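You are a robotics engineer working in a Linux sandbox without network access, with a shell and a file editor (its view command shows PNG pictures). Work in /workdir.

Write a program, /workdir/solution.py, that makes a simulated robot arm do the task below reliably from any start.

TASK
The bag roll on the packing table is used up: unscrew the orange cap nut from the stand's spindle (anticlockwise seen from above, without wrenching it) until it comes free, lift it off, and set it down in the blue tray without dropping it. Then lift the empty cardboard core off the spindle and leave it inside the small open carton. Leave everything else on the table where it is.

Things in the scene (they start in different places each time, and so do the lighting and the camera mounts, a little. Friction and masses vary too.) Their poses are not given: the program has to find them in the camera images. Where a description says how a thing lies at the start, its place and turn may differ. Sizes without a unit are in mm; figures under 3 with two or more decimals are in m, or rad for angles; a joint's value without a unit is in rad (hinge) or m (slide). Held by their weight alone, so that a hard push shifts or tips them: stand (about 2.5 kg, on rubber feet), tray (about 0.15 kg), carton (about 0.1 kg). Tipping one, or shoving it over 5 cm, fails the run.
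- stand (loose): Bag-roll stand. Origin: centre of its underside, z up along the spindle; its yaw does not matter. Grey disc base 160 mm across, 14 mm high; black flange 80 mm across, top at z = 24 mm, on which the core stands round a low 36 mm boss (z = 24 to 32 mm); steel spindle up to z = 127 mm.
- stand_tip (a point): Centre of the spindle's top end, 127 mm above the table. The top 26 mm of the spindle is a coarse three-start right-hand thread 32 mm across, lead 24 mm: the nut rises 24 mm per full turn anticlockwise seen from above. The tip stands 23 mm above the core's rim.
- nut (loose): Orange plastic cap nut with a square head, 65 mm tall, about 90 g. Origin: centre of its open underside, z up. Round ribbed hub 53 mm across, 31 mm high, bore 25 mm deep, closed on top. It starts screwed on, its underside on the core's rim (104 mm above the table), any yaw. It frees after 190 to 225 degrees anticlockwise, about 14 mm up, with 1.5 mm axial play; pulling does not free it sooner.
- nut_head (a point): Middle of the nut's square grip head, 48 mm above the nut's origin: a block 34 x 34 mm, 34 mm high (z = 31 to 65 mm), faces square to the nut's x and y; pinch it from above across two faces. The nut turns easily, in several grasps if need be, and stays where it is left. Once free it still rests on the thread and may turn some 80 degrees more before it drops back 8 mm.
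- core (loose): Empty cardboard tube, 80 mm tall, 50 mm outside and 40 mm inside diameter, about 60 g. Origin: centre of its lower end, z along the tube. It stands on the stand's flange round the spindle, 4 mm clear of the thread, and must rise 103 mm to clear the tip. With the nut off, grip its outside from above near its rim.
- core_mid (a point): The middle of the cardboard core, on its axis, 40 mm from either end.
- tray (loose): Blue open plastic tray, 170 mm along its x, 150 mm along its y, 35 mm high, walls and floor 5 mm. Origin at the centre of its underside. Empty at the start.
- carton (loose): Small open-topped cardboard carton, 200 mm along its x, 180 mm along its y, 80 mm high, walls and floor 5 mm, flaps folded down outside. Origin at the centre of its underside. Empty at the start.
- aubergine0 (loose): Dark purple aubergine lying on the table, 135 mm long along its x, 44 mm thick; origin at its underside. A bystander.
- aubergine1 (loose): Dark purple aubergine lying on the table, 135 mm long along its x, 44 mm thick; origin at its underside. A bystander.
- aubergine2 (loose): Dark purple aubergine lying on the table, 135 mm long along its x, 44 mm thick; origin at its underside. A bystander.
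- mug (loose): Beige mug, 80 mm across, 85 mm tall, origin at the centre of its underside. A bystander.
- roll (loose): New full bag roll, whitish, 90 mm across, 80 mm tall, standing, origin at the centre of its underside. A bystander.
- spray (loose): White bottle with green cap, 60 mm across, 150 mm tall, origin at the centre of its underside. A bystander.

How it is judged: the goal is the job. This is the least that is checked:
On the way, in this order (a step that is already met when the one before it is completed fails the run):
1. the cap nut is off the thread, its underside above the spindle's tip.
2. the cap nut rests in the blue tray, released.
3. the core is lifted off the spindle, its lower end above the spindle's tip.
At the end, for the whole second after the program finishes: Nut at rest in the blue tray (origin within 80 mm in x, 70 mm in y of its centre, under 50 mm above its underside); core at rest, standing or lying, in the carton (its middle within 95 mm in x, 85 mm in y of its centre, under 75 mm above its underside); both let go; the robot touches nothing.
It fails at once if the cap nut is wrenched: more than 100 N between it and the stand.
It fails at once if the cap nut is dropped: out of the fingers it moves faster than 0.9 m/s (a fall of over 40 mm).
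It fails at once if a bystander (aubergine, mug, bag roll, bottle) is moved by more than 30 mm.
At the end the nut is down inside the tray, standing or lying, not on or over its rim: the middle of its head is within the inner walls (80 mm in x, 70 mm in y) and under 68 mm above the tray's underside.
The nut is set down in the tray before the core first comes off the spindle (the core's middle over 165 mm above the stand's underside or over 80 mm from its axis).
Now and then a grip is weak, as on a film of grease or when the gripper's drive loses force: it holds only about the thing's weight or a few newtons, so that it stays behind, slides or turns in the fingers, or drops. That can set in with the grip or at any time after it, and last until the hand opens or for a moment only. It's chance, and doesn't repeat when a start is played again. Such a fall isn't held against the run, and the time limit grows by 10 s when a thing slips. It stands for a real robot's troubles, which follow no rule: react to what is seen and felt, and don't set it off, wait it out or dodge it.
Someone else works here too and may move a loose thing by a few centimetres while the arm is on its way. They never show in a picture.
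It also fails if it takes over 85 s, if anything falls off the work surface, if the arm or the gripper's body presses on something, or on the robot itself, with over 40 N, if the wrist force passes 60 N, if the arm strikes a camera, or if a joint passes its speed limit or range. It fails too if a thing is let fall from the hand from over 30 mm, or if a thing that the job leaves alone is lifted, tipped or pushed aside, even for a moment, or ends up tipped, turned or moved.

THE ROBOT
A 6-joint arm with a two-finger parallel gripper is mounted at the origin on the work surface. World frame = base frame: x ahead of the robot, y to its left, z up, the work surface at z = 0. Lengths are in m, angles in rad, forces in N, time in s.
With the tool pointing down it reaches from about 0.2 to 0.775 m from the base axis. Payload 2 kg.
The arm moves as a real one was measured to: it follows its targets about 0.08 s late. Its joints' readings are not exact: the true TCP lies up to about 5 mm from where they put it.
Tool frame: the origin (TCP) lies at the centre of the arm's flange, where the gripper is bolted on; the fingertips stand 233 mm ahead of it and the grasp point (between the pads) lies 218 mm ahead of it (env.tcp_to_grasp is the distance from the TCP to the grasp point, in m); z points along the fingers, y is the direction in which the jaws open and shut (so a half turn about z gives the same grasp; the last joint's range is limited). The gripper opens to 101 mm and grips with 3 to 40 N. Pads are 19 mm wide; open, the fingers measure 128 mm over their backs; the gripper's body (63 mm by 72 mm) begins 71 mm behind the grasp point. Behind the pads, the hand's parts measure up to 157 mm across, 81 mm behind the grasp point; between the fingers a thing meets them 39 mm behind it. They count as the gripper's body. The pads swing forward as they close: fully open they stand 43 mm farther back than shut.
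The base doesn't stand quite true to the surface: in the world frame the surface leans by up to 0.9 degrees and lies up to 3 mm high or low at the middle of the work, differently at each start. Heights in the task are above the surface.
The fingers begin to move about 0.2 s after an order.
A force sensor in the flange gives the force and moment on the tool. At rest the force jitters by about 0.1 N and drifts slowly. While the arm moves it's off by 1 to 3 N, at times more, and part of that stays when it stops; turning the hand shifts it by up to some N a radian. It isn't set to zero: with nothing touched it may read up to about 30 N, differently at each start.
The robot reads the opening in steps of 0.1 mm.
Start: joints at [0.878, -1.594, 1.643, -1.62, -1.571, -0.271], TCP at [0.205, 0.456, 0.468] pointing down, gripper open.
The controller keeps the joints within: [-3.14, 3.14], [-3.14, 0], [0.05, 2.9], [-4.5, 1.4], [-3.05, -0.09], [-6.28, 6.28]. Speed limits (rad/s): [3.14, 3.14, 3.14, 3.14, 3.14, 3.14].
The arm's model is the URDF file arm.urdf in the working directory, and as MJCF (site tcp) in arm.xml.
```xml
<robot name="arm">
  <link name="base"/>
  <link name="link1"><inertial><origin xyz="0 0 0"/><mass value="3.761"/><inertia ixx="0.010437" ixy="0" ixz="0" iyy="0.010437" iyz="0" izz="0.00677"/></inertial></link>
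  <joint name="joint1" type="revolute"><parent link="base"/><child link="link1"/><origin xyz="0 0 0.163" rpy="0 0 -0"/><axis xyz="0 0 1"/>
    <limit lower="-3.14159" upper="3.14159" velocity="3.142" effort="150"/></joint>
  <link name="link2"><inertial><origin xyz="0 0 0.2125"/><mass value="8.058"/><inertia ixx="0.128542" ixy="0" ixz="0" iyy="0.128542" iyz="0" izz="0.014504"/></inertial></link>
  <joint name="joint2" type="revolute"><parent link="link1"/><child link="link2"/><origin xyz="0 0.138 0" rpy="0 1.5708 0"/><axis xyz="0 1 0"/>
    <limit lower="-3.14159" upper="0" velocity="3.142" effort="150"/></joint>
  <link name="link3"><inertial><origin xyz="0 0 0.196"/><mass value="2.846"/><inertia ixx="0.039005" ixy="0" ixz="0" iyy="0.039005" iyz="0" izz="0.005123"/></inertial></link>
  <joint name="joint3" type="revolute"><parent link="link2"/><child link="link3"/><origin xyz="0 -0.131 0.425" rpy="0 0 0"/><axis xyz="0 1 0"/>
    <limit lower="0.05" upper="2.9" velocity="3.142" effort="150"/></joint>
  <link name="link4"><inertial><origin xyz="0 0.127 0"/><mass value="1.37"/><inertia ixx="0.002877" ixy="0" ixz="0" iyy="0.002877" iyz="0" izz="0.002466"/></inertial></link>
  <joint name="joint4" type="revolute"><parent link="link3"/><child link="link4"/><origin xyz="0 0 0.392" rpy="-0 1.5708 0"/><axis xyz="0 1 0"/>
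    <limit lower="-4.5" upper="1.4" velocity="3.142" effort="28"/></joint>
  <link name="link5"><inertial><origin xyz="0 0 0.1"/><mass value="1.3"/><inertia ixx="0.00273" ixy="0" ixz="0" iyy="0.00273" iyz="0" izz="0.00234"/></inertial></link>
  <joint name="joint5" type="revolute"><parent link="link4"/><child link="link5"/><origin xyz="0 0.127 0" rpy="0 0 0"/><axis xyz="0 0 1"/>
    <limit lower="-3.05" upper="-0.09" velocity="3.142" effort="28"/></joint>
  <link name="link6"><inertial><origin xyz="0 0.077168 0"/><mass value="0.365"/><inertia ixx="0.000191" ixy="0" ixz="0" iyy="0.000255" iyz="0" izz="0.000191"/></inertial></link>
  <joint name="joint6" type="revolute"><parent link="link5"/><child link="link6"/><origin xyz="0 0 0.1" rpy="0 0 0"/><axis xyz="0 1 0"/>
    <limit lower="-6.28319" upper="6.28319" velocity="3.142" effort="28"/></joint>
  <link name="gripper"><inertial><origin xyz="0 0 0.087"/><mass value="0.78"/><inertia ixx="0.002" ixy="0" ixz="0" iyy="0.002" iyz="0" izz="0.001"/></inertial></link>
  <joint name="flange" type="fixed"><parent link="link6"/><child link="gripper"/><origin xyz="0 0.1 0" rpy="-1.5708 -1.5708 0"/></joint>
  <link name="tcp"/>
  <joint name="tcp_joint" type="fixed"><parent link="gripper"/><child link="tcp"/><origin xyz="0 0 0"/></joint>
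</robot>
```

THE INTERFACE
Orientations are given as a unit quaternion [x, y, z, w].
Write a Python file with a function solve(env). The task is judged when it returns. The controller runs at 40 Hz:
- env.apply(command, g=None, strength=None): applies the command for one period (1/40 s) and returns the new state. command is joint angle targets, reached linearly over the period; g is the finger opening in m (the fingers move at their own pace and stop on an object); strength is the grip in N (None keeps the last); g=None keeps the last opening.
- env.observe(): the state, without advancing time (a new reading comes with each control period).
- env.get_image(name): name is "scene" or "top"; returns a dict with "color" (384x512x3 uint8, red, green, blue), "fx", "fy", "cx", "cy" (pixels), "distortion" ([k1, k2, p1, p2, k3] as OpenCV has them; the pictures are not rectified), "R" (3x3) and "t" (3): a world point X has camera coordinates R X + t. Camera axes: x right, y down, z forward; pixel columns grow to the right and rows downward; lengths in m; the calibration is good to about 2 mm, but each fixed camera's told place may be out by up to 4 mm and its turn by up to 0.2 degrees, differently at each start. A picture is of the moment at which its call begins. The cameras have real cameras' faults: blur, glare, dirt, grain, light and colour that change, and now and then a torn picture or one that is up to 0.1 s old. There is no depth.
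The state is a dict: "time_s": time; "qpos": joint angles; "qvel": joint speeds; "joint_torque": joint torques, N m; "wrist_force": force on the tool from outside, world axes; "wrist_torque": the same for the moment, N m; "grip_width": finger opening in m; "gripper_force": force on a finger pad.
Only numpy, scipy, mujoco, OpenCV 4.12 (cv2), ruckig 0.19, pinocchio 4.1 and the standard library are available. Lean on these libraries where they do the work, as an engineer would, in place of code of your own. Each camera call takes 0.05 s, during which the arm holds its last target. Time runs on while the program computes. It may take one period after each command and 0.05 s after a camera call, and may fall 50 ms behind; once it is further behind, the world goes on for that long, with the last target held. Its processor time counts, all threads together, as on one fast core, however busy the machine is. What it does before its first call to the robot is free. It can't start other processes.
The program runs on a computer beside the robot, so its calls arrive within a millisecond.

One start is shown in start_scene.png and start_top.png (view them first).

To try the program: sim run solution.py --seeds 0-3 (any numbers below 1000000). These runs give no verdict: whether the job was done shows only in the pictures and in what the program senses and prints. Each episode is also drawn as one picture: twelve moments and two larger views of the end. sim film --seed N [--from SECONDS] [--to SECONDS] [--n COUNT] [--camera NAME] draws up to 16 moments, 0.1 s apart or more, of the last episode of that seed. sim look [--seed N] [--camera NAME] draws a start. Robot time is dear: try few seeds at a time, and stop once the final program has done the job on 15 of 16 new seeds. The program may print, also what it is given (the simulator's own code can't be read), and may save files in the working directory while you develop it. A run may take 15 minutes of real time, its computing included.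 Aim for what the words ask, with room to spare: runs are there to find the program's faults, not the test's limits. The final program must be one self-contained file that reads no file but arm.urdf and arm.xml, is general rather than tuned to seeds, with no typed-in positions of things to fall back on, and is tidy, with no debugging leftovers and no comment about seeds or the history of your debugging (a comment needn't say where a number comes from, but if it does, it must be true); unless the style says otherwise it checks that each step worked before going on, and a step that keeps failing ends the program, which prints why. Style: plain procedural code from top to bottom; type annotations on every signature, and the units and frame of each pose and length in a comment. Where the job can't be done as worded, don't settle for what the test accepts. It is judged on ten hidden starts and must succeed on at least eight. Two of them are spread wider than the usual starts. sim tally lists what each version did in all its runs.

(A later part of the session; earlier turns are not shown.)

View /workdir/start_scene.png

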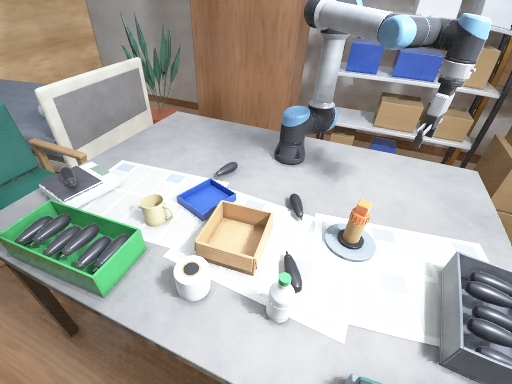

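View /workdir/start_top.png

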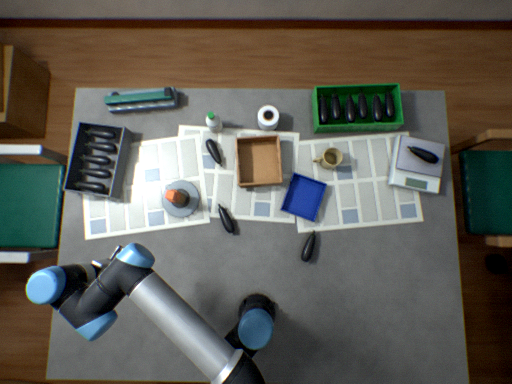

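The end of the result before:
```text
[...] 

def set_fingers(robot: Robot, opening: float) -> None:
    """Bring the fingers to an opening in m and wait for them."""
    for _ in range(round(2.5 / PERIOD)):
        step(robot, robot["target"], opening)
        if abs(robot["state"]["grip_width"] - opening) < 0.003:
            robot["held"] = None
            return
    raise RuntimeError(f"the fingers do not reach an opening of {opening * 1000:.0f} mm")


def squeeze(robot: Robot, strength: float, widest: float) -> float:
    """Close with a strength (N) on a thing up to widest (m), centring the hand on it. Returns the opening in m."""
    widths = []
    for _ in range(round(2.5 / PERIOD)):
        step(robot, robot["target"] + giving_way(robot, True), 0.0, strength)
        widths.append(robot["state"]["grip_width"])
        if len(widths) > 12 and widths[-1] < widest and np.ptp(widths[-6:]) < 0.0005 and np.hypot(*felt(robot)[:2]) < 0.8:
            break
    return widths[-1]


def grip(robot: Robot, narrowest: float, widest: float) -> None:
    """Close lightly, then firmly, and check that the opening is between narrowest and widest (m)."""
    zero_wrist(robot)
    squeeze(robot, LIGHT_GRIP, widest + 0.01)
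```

```bash
cd /workdir; python - <<'E'
import sys,re; sys.path.insert(0,'dev')
from ed import rep
rep('''    if not lower(robot, resting + SLIDE, 0.1):
        lower(robot, resting - 0.015, TOUCH_SPEED)
''','''    lower(robot, resting + SLIDE, 0.1)
    # Aimed below the floor: the thing is either felt to land, or lands and slides up in a weak grip.
    lower(robot, resting - 0.015, TOUCH_SPEED)
''')
rep("moved = match > GOOD_MATCH","moved = match > SURE_MATCH")
rep('''            things["scene_error"] = find_stand_near(views[:1], STAND_WITH_NUT, stand)[0][:2] - stand[:2]
''','''            alone, scene_match = find_stand_near(views[:1], STAND_WITH_NUT, stand)
            things["scene_error"] = alone[:2] - stand[:2] if scene_match > SURE_MATCH else np.zeros(2)
''')
rep("# rad, about where the hand starts, so that the wrist has range for the whole turn","# rad, rough yaw of the first pinch, which leaves the wrist range for the whole turn")
rep('''        if len(widths) > 12 and widths[-1] < widest and np.ptp(widths[-6:]) < 0.0005 and np.hypot(*felt(robot)[:2]) < 0.8:
''','''        stopped = len(widths) > 12 and widths[-1] < widest and np.ptp(widths[-6:]) < 0.0005
        if stopped and np.hypot(*felt(robot)[:2]) < 0.8:
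''')
rep('''    start = min(guesses, key=mismatch)
''','''    def cost(counts: Array) -> float:
        """Mismatch of the pose that lies so many steps from the start."""
        return mismatch(start + counts @ steps)

    start = min(guesses, key=mismatch)
''')
rep("lambda u: mismatch(start + u @ steps)","cost")
rep('''    grasps = sorted(grasps, key=lambda option: -min(finger_room(things, *option), 0.025))
    grasp, width = grasps[things["blocked"] % len(grasps)]
''','''    order = np.argsort([-min(finger_room(things, *option), 0.025) for option in grasps], kind="stable")
    grasp, width = grasps[order[things["blocked"] % len(grasps)]]
''')
rep('''    fits.append(fit(views, colour, solid, [pose + [0, 0, 0, np.pi / 2, 0]]))
    fits.append(fit(views, colour, solid, [pose]))
    return max(fits[-2:], key''','''    fits = [fit(views, colour, solid, [pose + [0, 0, 0, turn, 0]]) for turn in (0, np.pi / 2)]
    return max(fits, key''')
rep("from typing import","from operator import itemgetter\nfrom typing import")
rep('''NUT_SEAT + 0.008, 0, 0])
''','''NUT_SEAT + 0.008, 0, 0])  # the nut's pose, stand frame
''')
rep('''    hang = NUT_HEIGHT + FINGERTIP - HEAD_DEPTH
''','''    hang = NUT_HEIGHT + FINGERTIP - HEAD_DEPTH  # m
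''')
rep('''    short = robot["target"][2] - goal[2]
''','''    short = robot["target"][2] - goal[2]  # m by which the hand has stopped too high
''')
s=open('solution.py').read().replace("lambda found: found[1]","itemgetter(1)").replace('''    table = things["hand_error"][2]
''','''    table = things["hand_error"][2]  # m, world z of the table as the hand feels it
''')
open('solution.py','w').write(s)
E
grep -n lambda solution.py; awk 'length>120{print FNR}' solution.py; md5sum solution.py; sim run solution.py --seeds 2000-2007
cat > dev/ends.py <<'E'
import sys,glob,cv2,numpy as np
T=[]
for s in sys.argv[1:]:
    im=cv2.imread(sorted(glob.glob(f'pics/film_*_{s}.png'))[-1])
    t=np.hstack([im[780:1020,70:530],im[810:1050,690:1150]]);cv2.putText(t,s,(5,20),0,.7,(0,255,255),2);T.append(t)
cv2.imwrite('pics/ends.png',np.vstack([np.hstack(T[i:i+2]) for i in range(0,len(T),2)]))
E
python dev/ends.py $(seq 2000 2007)
```

View /workdir/pics/ends.png

```text
dfb13a63b4f6035e7c8c53a46af46a06  solution.py
seed 2000: ran (50.2 s, 0.65 s of it while the program computed)
  peaks (forces smoothed over 0.04 s; joint_speed as a share of its limit): {'wrist_N': 21.78, 'joint_speed': 0.79}; upsets: ['tray was moved 18 mm at 2.5 s']
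  printed:
    Done: the nut is in the tray and the core is in the carton.
seed 2001: ran (51.76 s, 0.71 s of it while the program computed)
  peaks (forces smoothed over 0.04 s; joint_speed as a share of its limit): {'wrist_N': 14.43, 'joint_speed': 0.79}
  printed:
    Done: the nut is in the tray and the core is in the carton.
seed 2002: ran (48.77 s, 0.74 s of it while the program computed)
  peaks (forces smoothed over 0.04 s; joint_speed as a share of its limit): {'wrist_N': 14.13, 'joint_speed': 0.79}
  printed:
    Done: the nut is in the tray and the core is in the carton.
seed 2003: ran (47.65 s, 0.68 s of it while the program computed)
  peaks (forces smoothed over 0.04 s; joint_speed as a share of its limit): {'wrist_N': 17.38, 'joint_speed': 0.79}
  printed:
    Done: the nut is in the tray and the core is in the carton.
seed 2004: ran (50.04 s, 0.67 s of it while the program computed)
  peaks (forces smoothed over 0.04 s; joint_speed as a share of its limit): {'wrist_N': 17.22, 'joint_speed': 0.79}; upsets: ['tray was moved 35 mm at 18.7 s']
  printed:
    Done: the nut is in the tray and the core is in the carton.
seed 2005: ran (50.96 s, 0.68 s of it while the program computed)
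  peaks (forces smoothed over 0.04 s; joint_speed as a share of its limit): {'wrist_N': 24.86, 'joint_speed': 0.79}; upsets: ['tray was moved 27 mm at 22.3 s']
  printed:
    Done: the nut is in the tray and the core is in the carton.
seed 2006: ran (48.06 s, 0.71 s of it while the program computed)
  peaks (forces smoothed over 0.04 s; joint_speed as a share of its limit): {'wrist_N': 18.9, 'joint_speed': 0.79}; upsets: ['tray was moved 24 mm at 19.5 s']
  printed:
    Done: the nut is in the tray and the core is in the carton.
seed 2007: ran (50.37 s, 0.67 s of it while the program computed)
  peaks (forces smoothed over 0.04 s; joint_speed as a share of its limit): {'wrist_N': 18.61, 'joint_speed': 0.79}; upsets: ['tray was moved 34 mm at 21.0 s']
  printed:
    Done: the nut is in the tray and the core is in the carton.
seed 2000 drawn, picture: /workdir/pics/film_49_2000.png
seed 2001 drawn, picture: /workdir/pics/film_49_2001.png
seed 2002 drawn, picture: /workdir/pics/film_49_2002.png
seed 2003 drawn, picture: /workdir/pics/film_49_2003.png
seed 2004 drawn, picture: /workdir/pics/film_49_2004.png
seed 2005 drawn, picture: /workdir/pics/film_49_2005.png
seed 2006 drawn, picture: /workdir/pics/film_49_2006.png
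seed 2007 drawn, picture: /workdir/pics/film_49_2007.png
8 run
```

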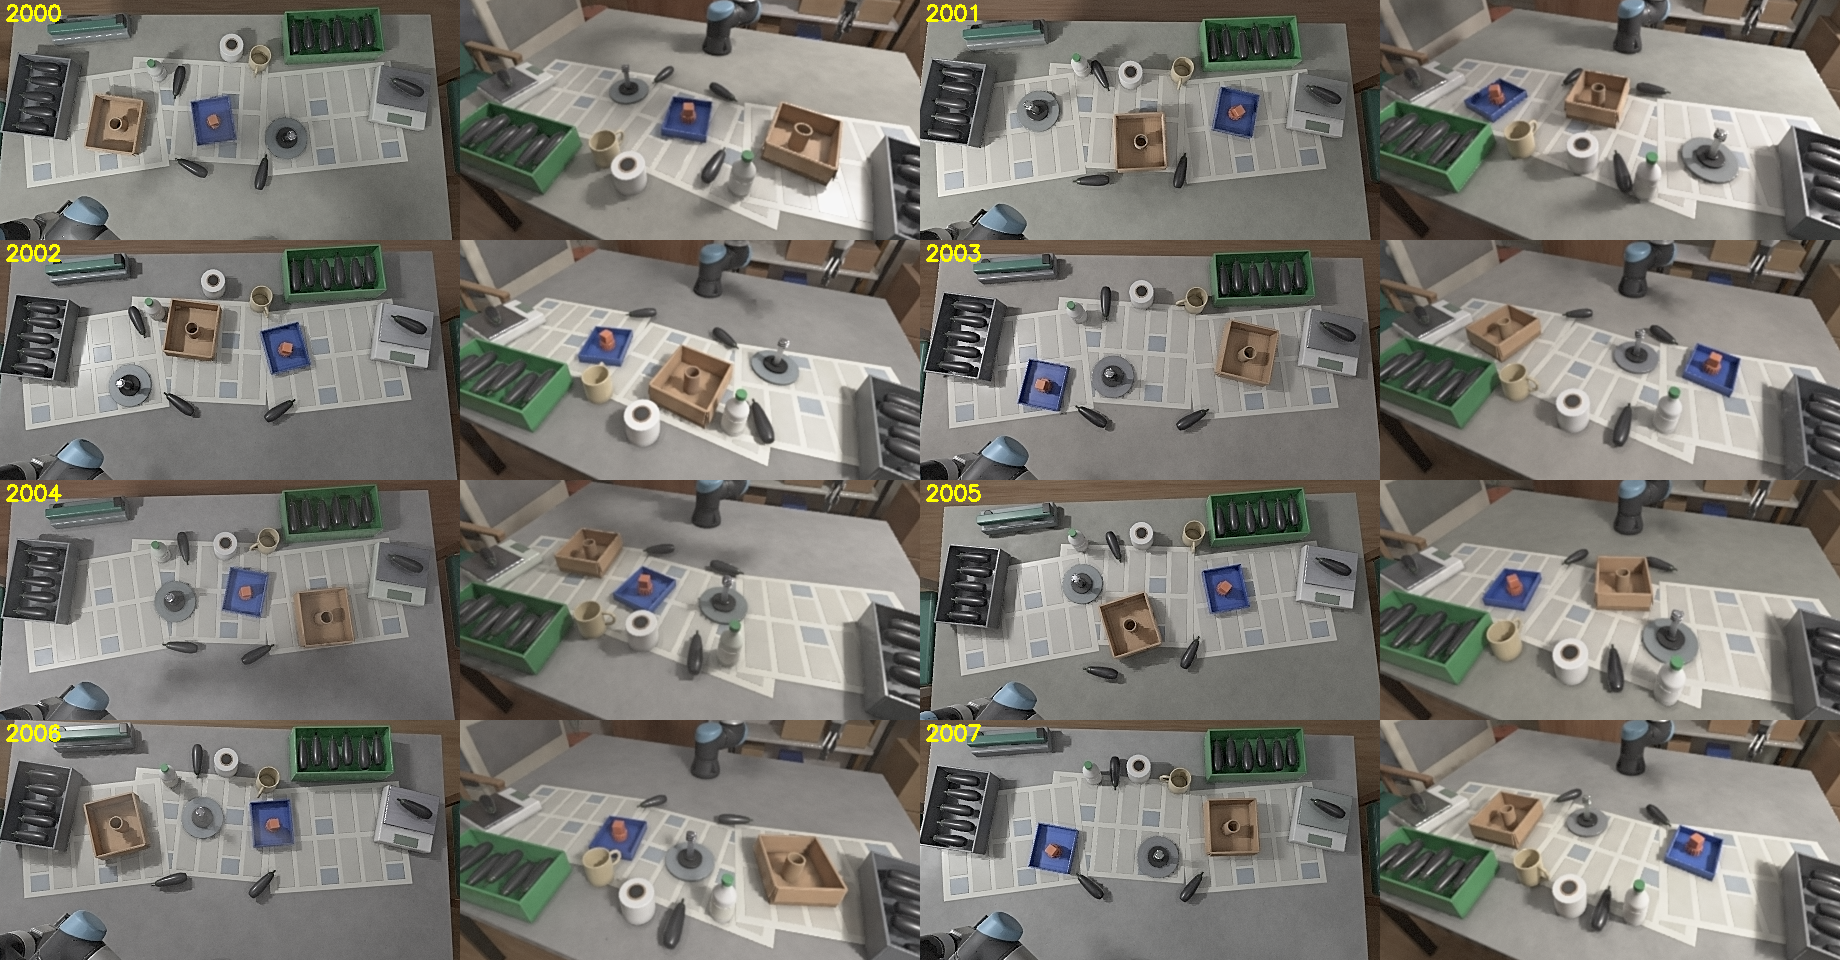

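```bash
cd /workdir; sim run solution.py --seeds 2008-2015 | grep -v drawn; python dev/ends.py $(seq 2008 2015); md5sum solution.py; sim tally
```

View /workdir/pics/ends.png

```text
seed 2008: ran (49.02 s, 0.67 s of it while the program computed)
  peaks (forces smoothed over 0.04 s; joint_speed as a share of its limit): {'wrist_N': 14.68, 'joint_speed': 0.79}
  printed:
    Done: the nut is in the tray and the core is in the carton.
seed 2009: ran (49.35 s, 0.68 s of it while the program computed)
  peaks (forces smoothed over 0.04 s; joint_speed as a share of its limit): {'wrist_N': 19.21, 'joint_speed': 0.78}; upsets: ['tray was moved 31 mm at 18.9 s']
  printed:
    Done: the nut is in the tray and the core is in the carton.
seed 2010: ran (48.25 s, 0.7 s of it while the program computed)
  peaks (forces smoothed over 0.04 s; joint_speed as a share of its limit): {'wrist_N': 21.96, 'joint_speed': 0.79}
  printed:
    Done: the nut is in the tray and the core is in the carton.
seed 2011: ran (50.09 s, 0.67 s of it while the program computed)
  peaks (forces smoothed over 0.04 s; joint_speed as a share of its limit): {'wrist_N': 16.38, 'joint_speed': 0.79}; upsets: ['tray was moved 30 mm at 21.2 s']
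  printed:
    Done: the nut is in the tray and the core is in the carton.
seed 2012: ran (49.83 s, 0.63 s of it while the program computed)
  peaks (forces smoothed over 0.04 s; joint_speed as a share of its limit): {'wrist_N': 19.18, 'joint_speed': 0.79}
  printed:
    Done: the nut is in the tray and the core is in the carton.
seed 2013: ran (48.58 s, 0.71 s of it while the program computed)
  peaks (forces smoothed over 0.04 s; joint_speed as a share of its limit): {'wrist_N': 16.81, 'joint_speed': 0.79}; upsets: ['tray was moved 24 mm at 19.3 s']
  printed:
    Done: the nut is in the tray and the core is in the carton.
seed 2014: ran (51.47 s, 0.67 s of it while the program computed)
  peaks (forces smoothed over 0.04 s; joint_speed as a share of its limit): {'wrist_N': 16.53, 'joint_speed': 0.79}; upsets: ['tray was moved 28 mm at 20.9 s']
  printed:
    Done: the nut is in the tray and the core is in the carton.
seed 2015: ran (48.9 s, 0.68 s of it while the program computed)
  peaks (forces smoothed over 0.04 s; joint_speed as a share of its limit): {'wrist_N': 15.04, 'joint_speed': 0.79}; upsets: ['tray was moved 31 mm at 19.5 s']
  printed:
    Done: the nut is in the tray and the core is in the carton.
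8 run
dfb13a63b4f6035e7c8c53a46af46a06  solution.py
versions 1-2: 20 runs
version 3, dev/run.py: 1 runs, on seeds 0; peak wrist force 14 N, highest fall 0 mm, largest shift of a thing to be left alone 0 mm
version 4, dev/run.py: 1 runs, on seeds 1; peak wrist force 22 N, highest fall 0 mm, largest shift of a thing to be left alone 0 mm
version 5, dev/run.py: 4 runs, on seeds 5,9,11-12; peak wrist force 19 N, highest fall 0 mm, largest shift of a thing to be left alone 0 mm
version 6, dev/run.py: 1 runs, on seeds 14; peak wrist force 28 N, highest fall 157 mm, largest shift of a thing to be left alone 0 mm
version 7, dev/run.py: 1 runs, on seeds 3; peak wrist force 14 N, highest fall 2 mm, largest shift of a thing to be left alone 0 mm
version 8, dev/run.py: 1 runs, on seeds 8; peak wrist force 24 N, highest fall 155 mm, largest shift of a thing to be left alone 0 mm
version 9, dev/run.py: 3 runs, on seeds 3,6,16; peak wrist force 24 N, highest fall 0 mm, largest shift of a thing to be left alone 0 mm
version 10, dev/run.py: 6 runs, on seeds 6,100-104; peak wrist force 27 N, highest fall 0 mm, largest shift of a thing to be left alone 0 mm
version 11, dev/run.py: 1 runs, on seeds 15; peak wrist force 17 N, highest fall 30 mm, largest shift of a thing to be left alone 0 mm
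version 12, dev/run.py: 1 runs, on seeds 10; peak wrist force 28 N, highest fall 152 mm, largest shift of a thing to be left alone 0 mm
version 13, dev/run.py: 1 runs, on seeds 10; peak wrist force 12 N, highest fall 138 mm, largest shift of a thing to be left alone 0 mm
version 14, solution.py as it stands: 16 runs, on seeds 2000-2015; peak wrist force 25 N, highest fall 0 mm, largest shift of a thing to be left alone 0 mm
```

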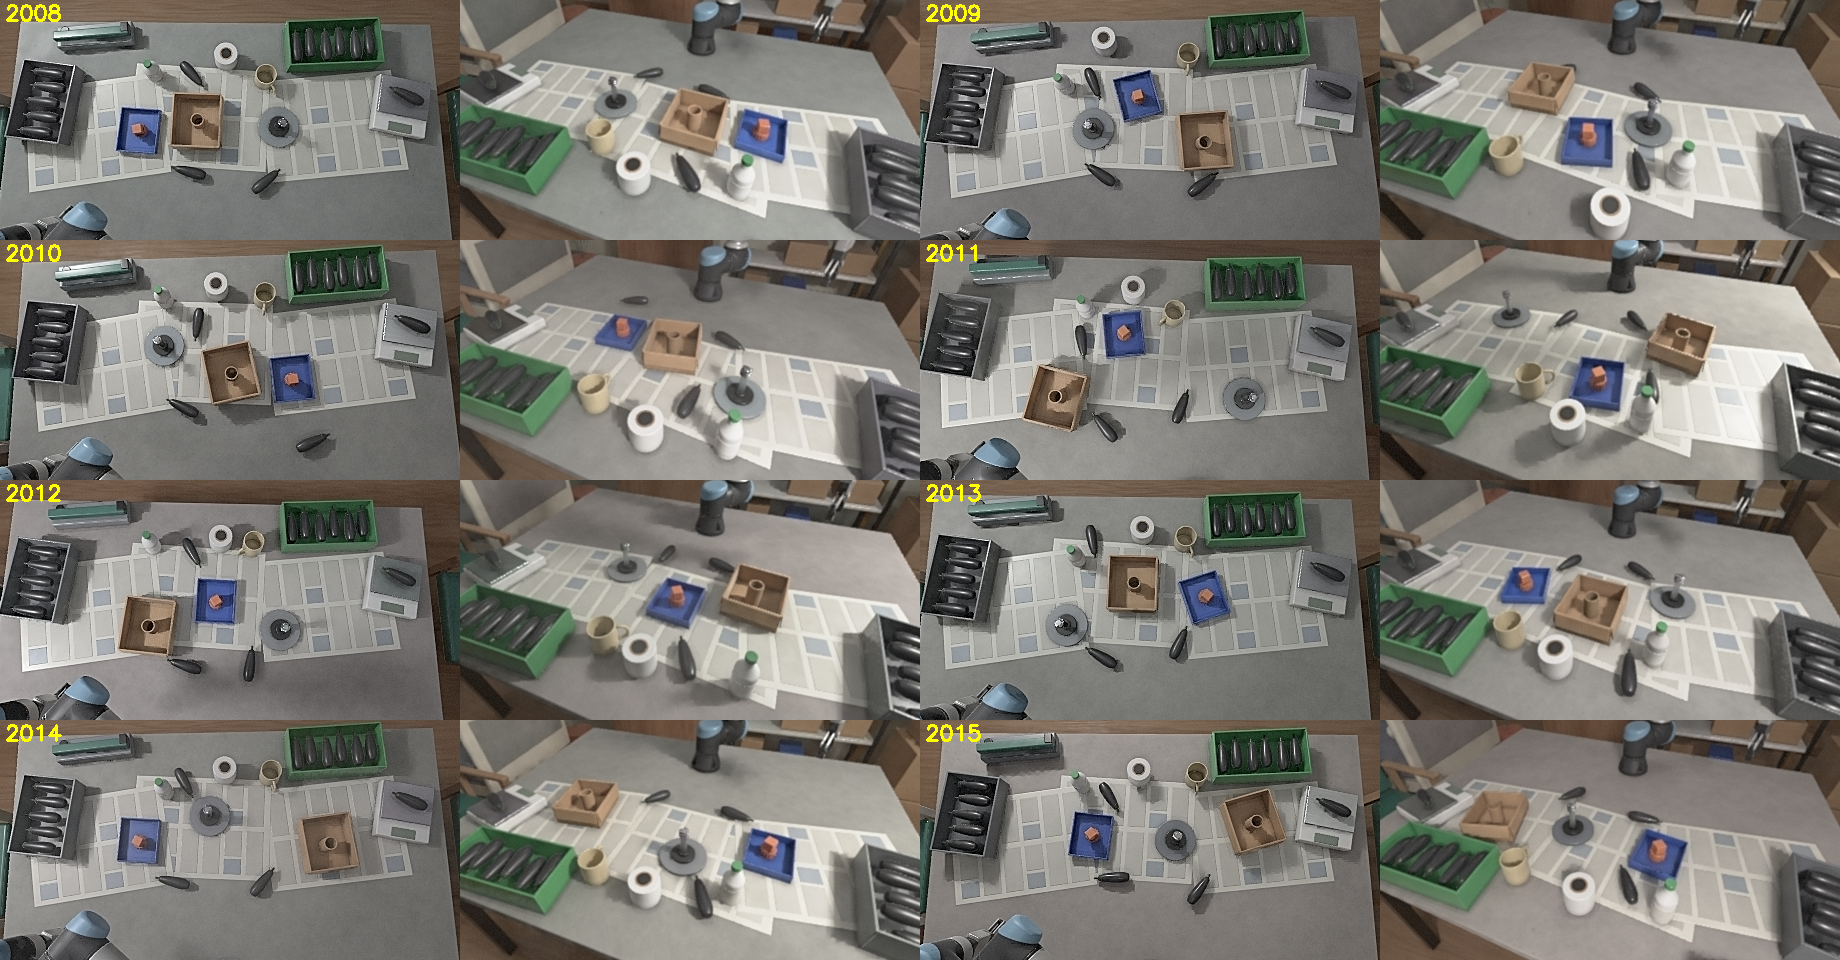

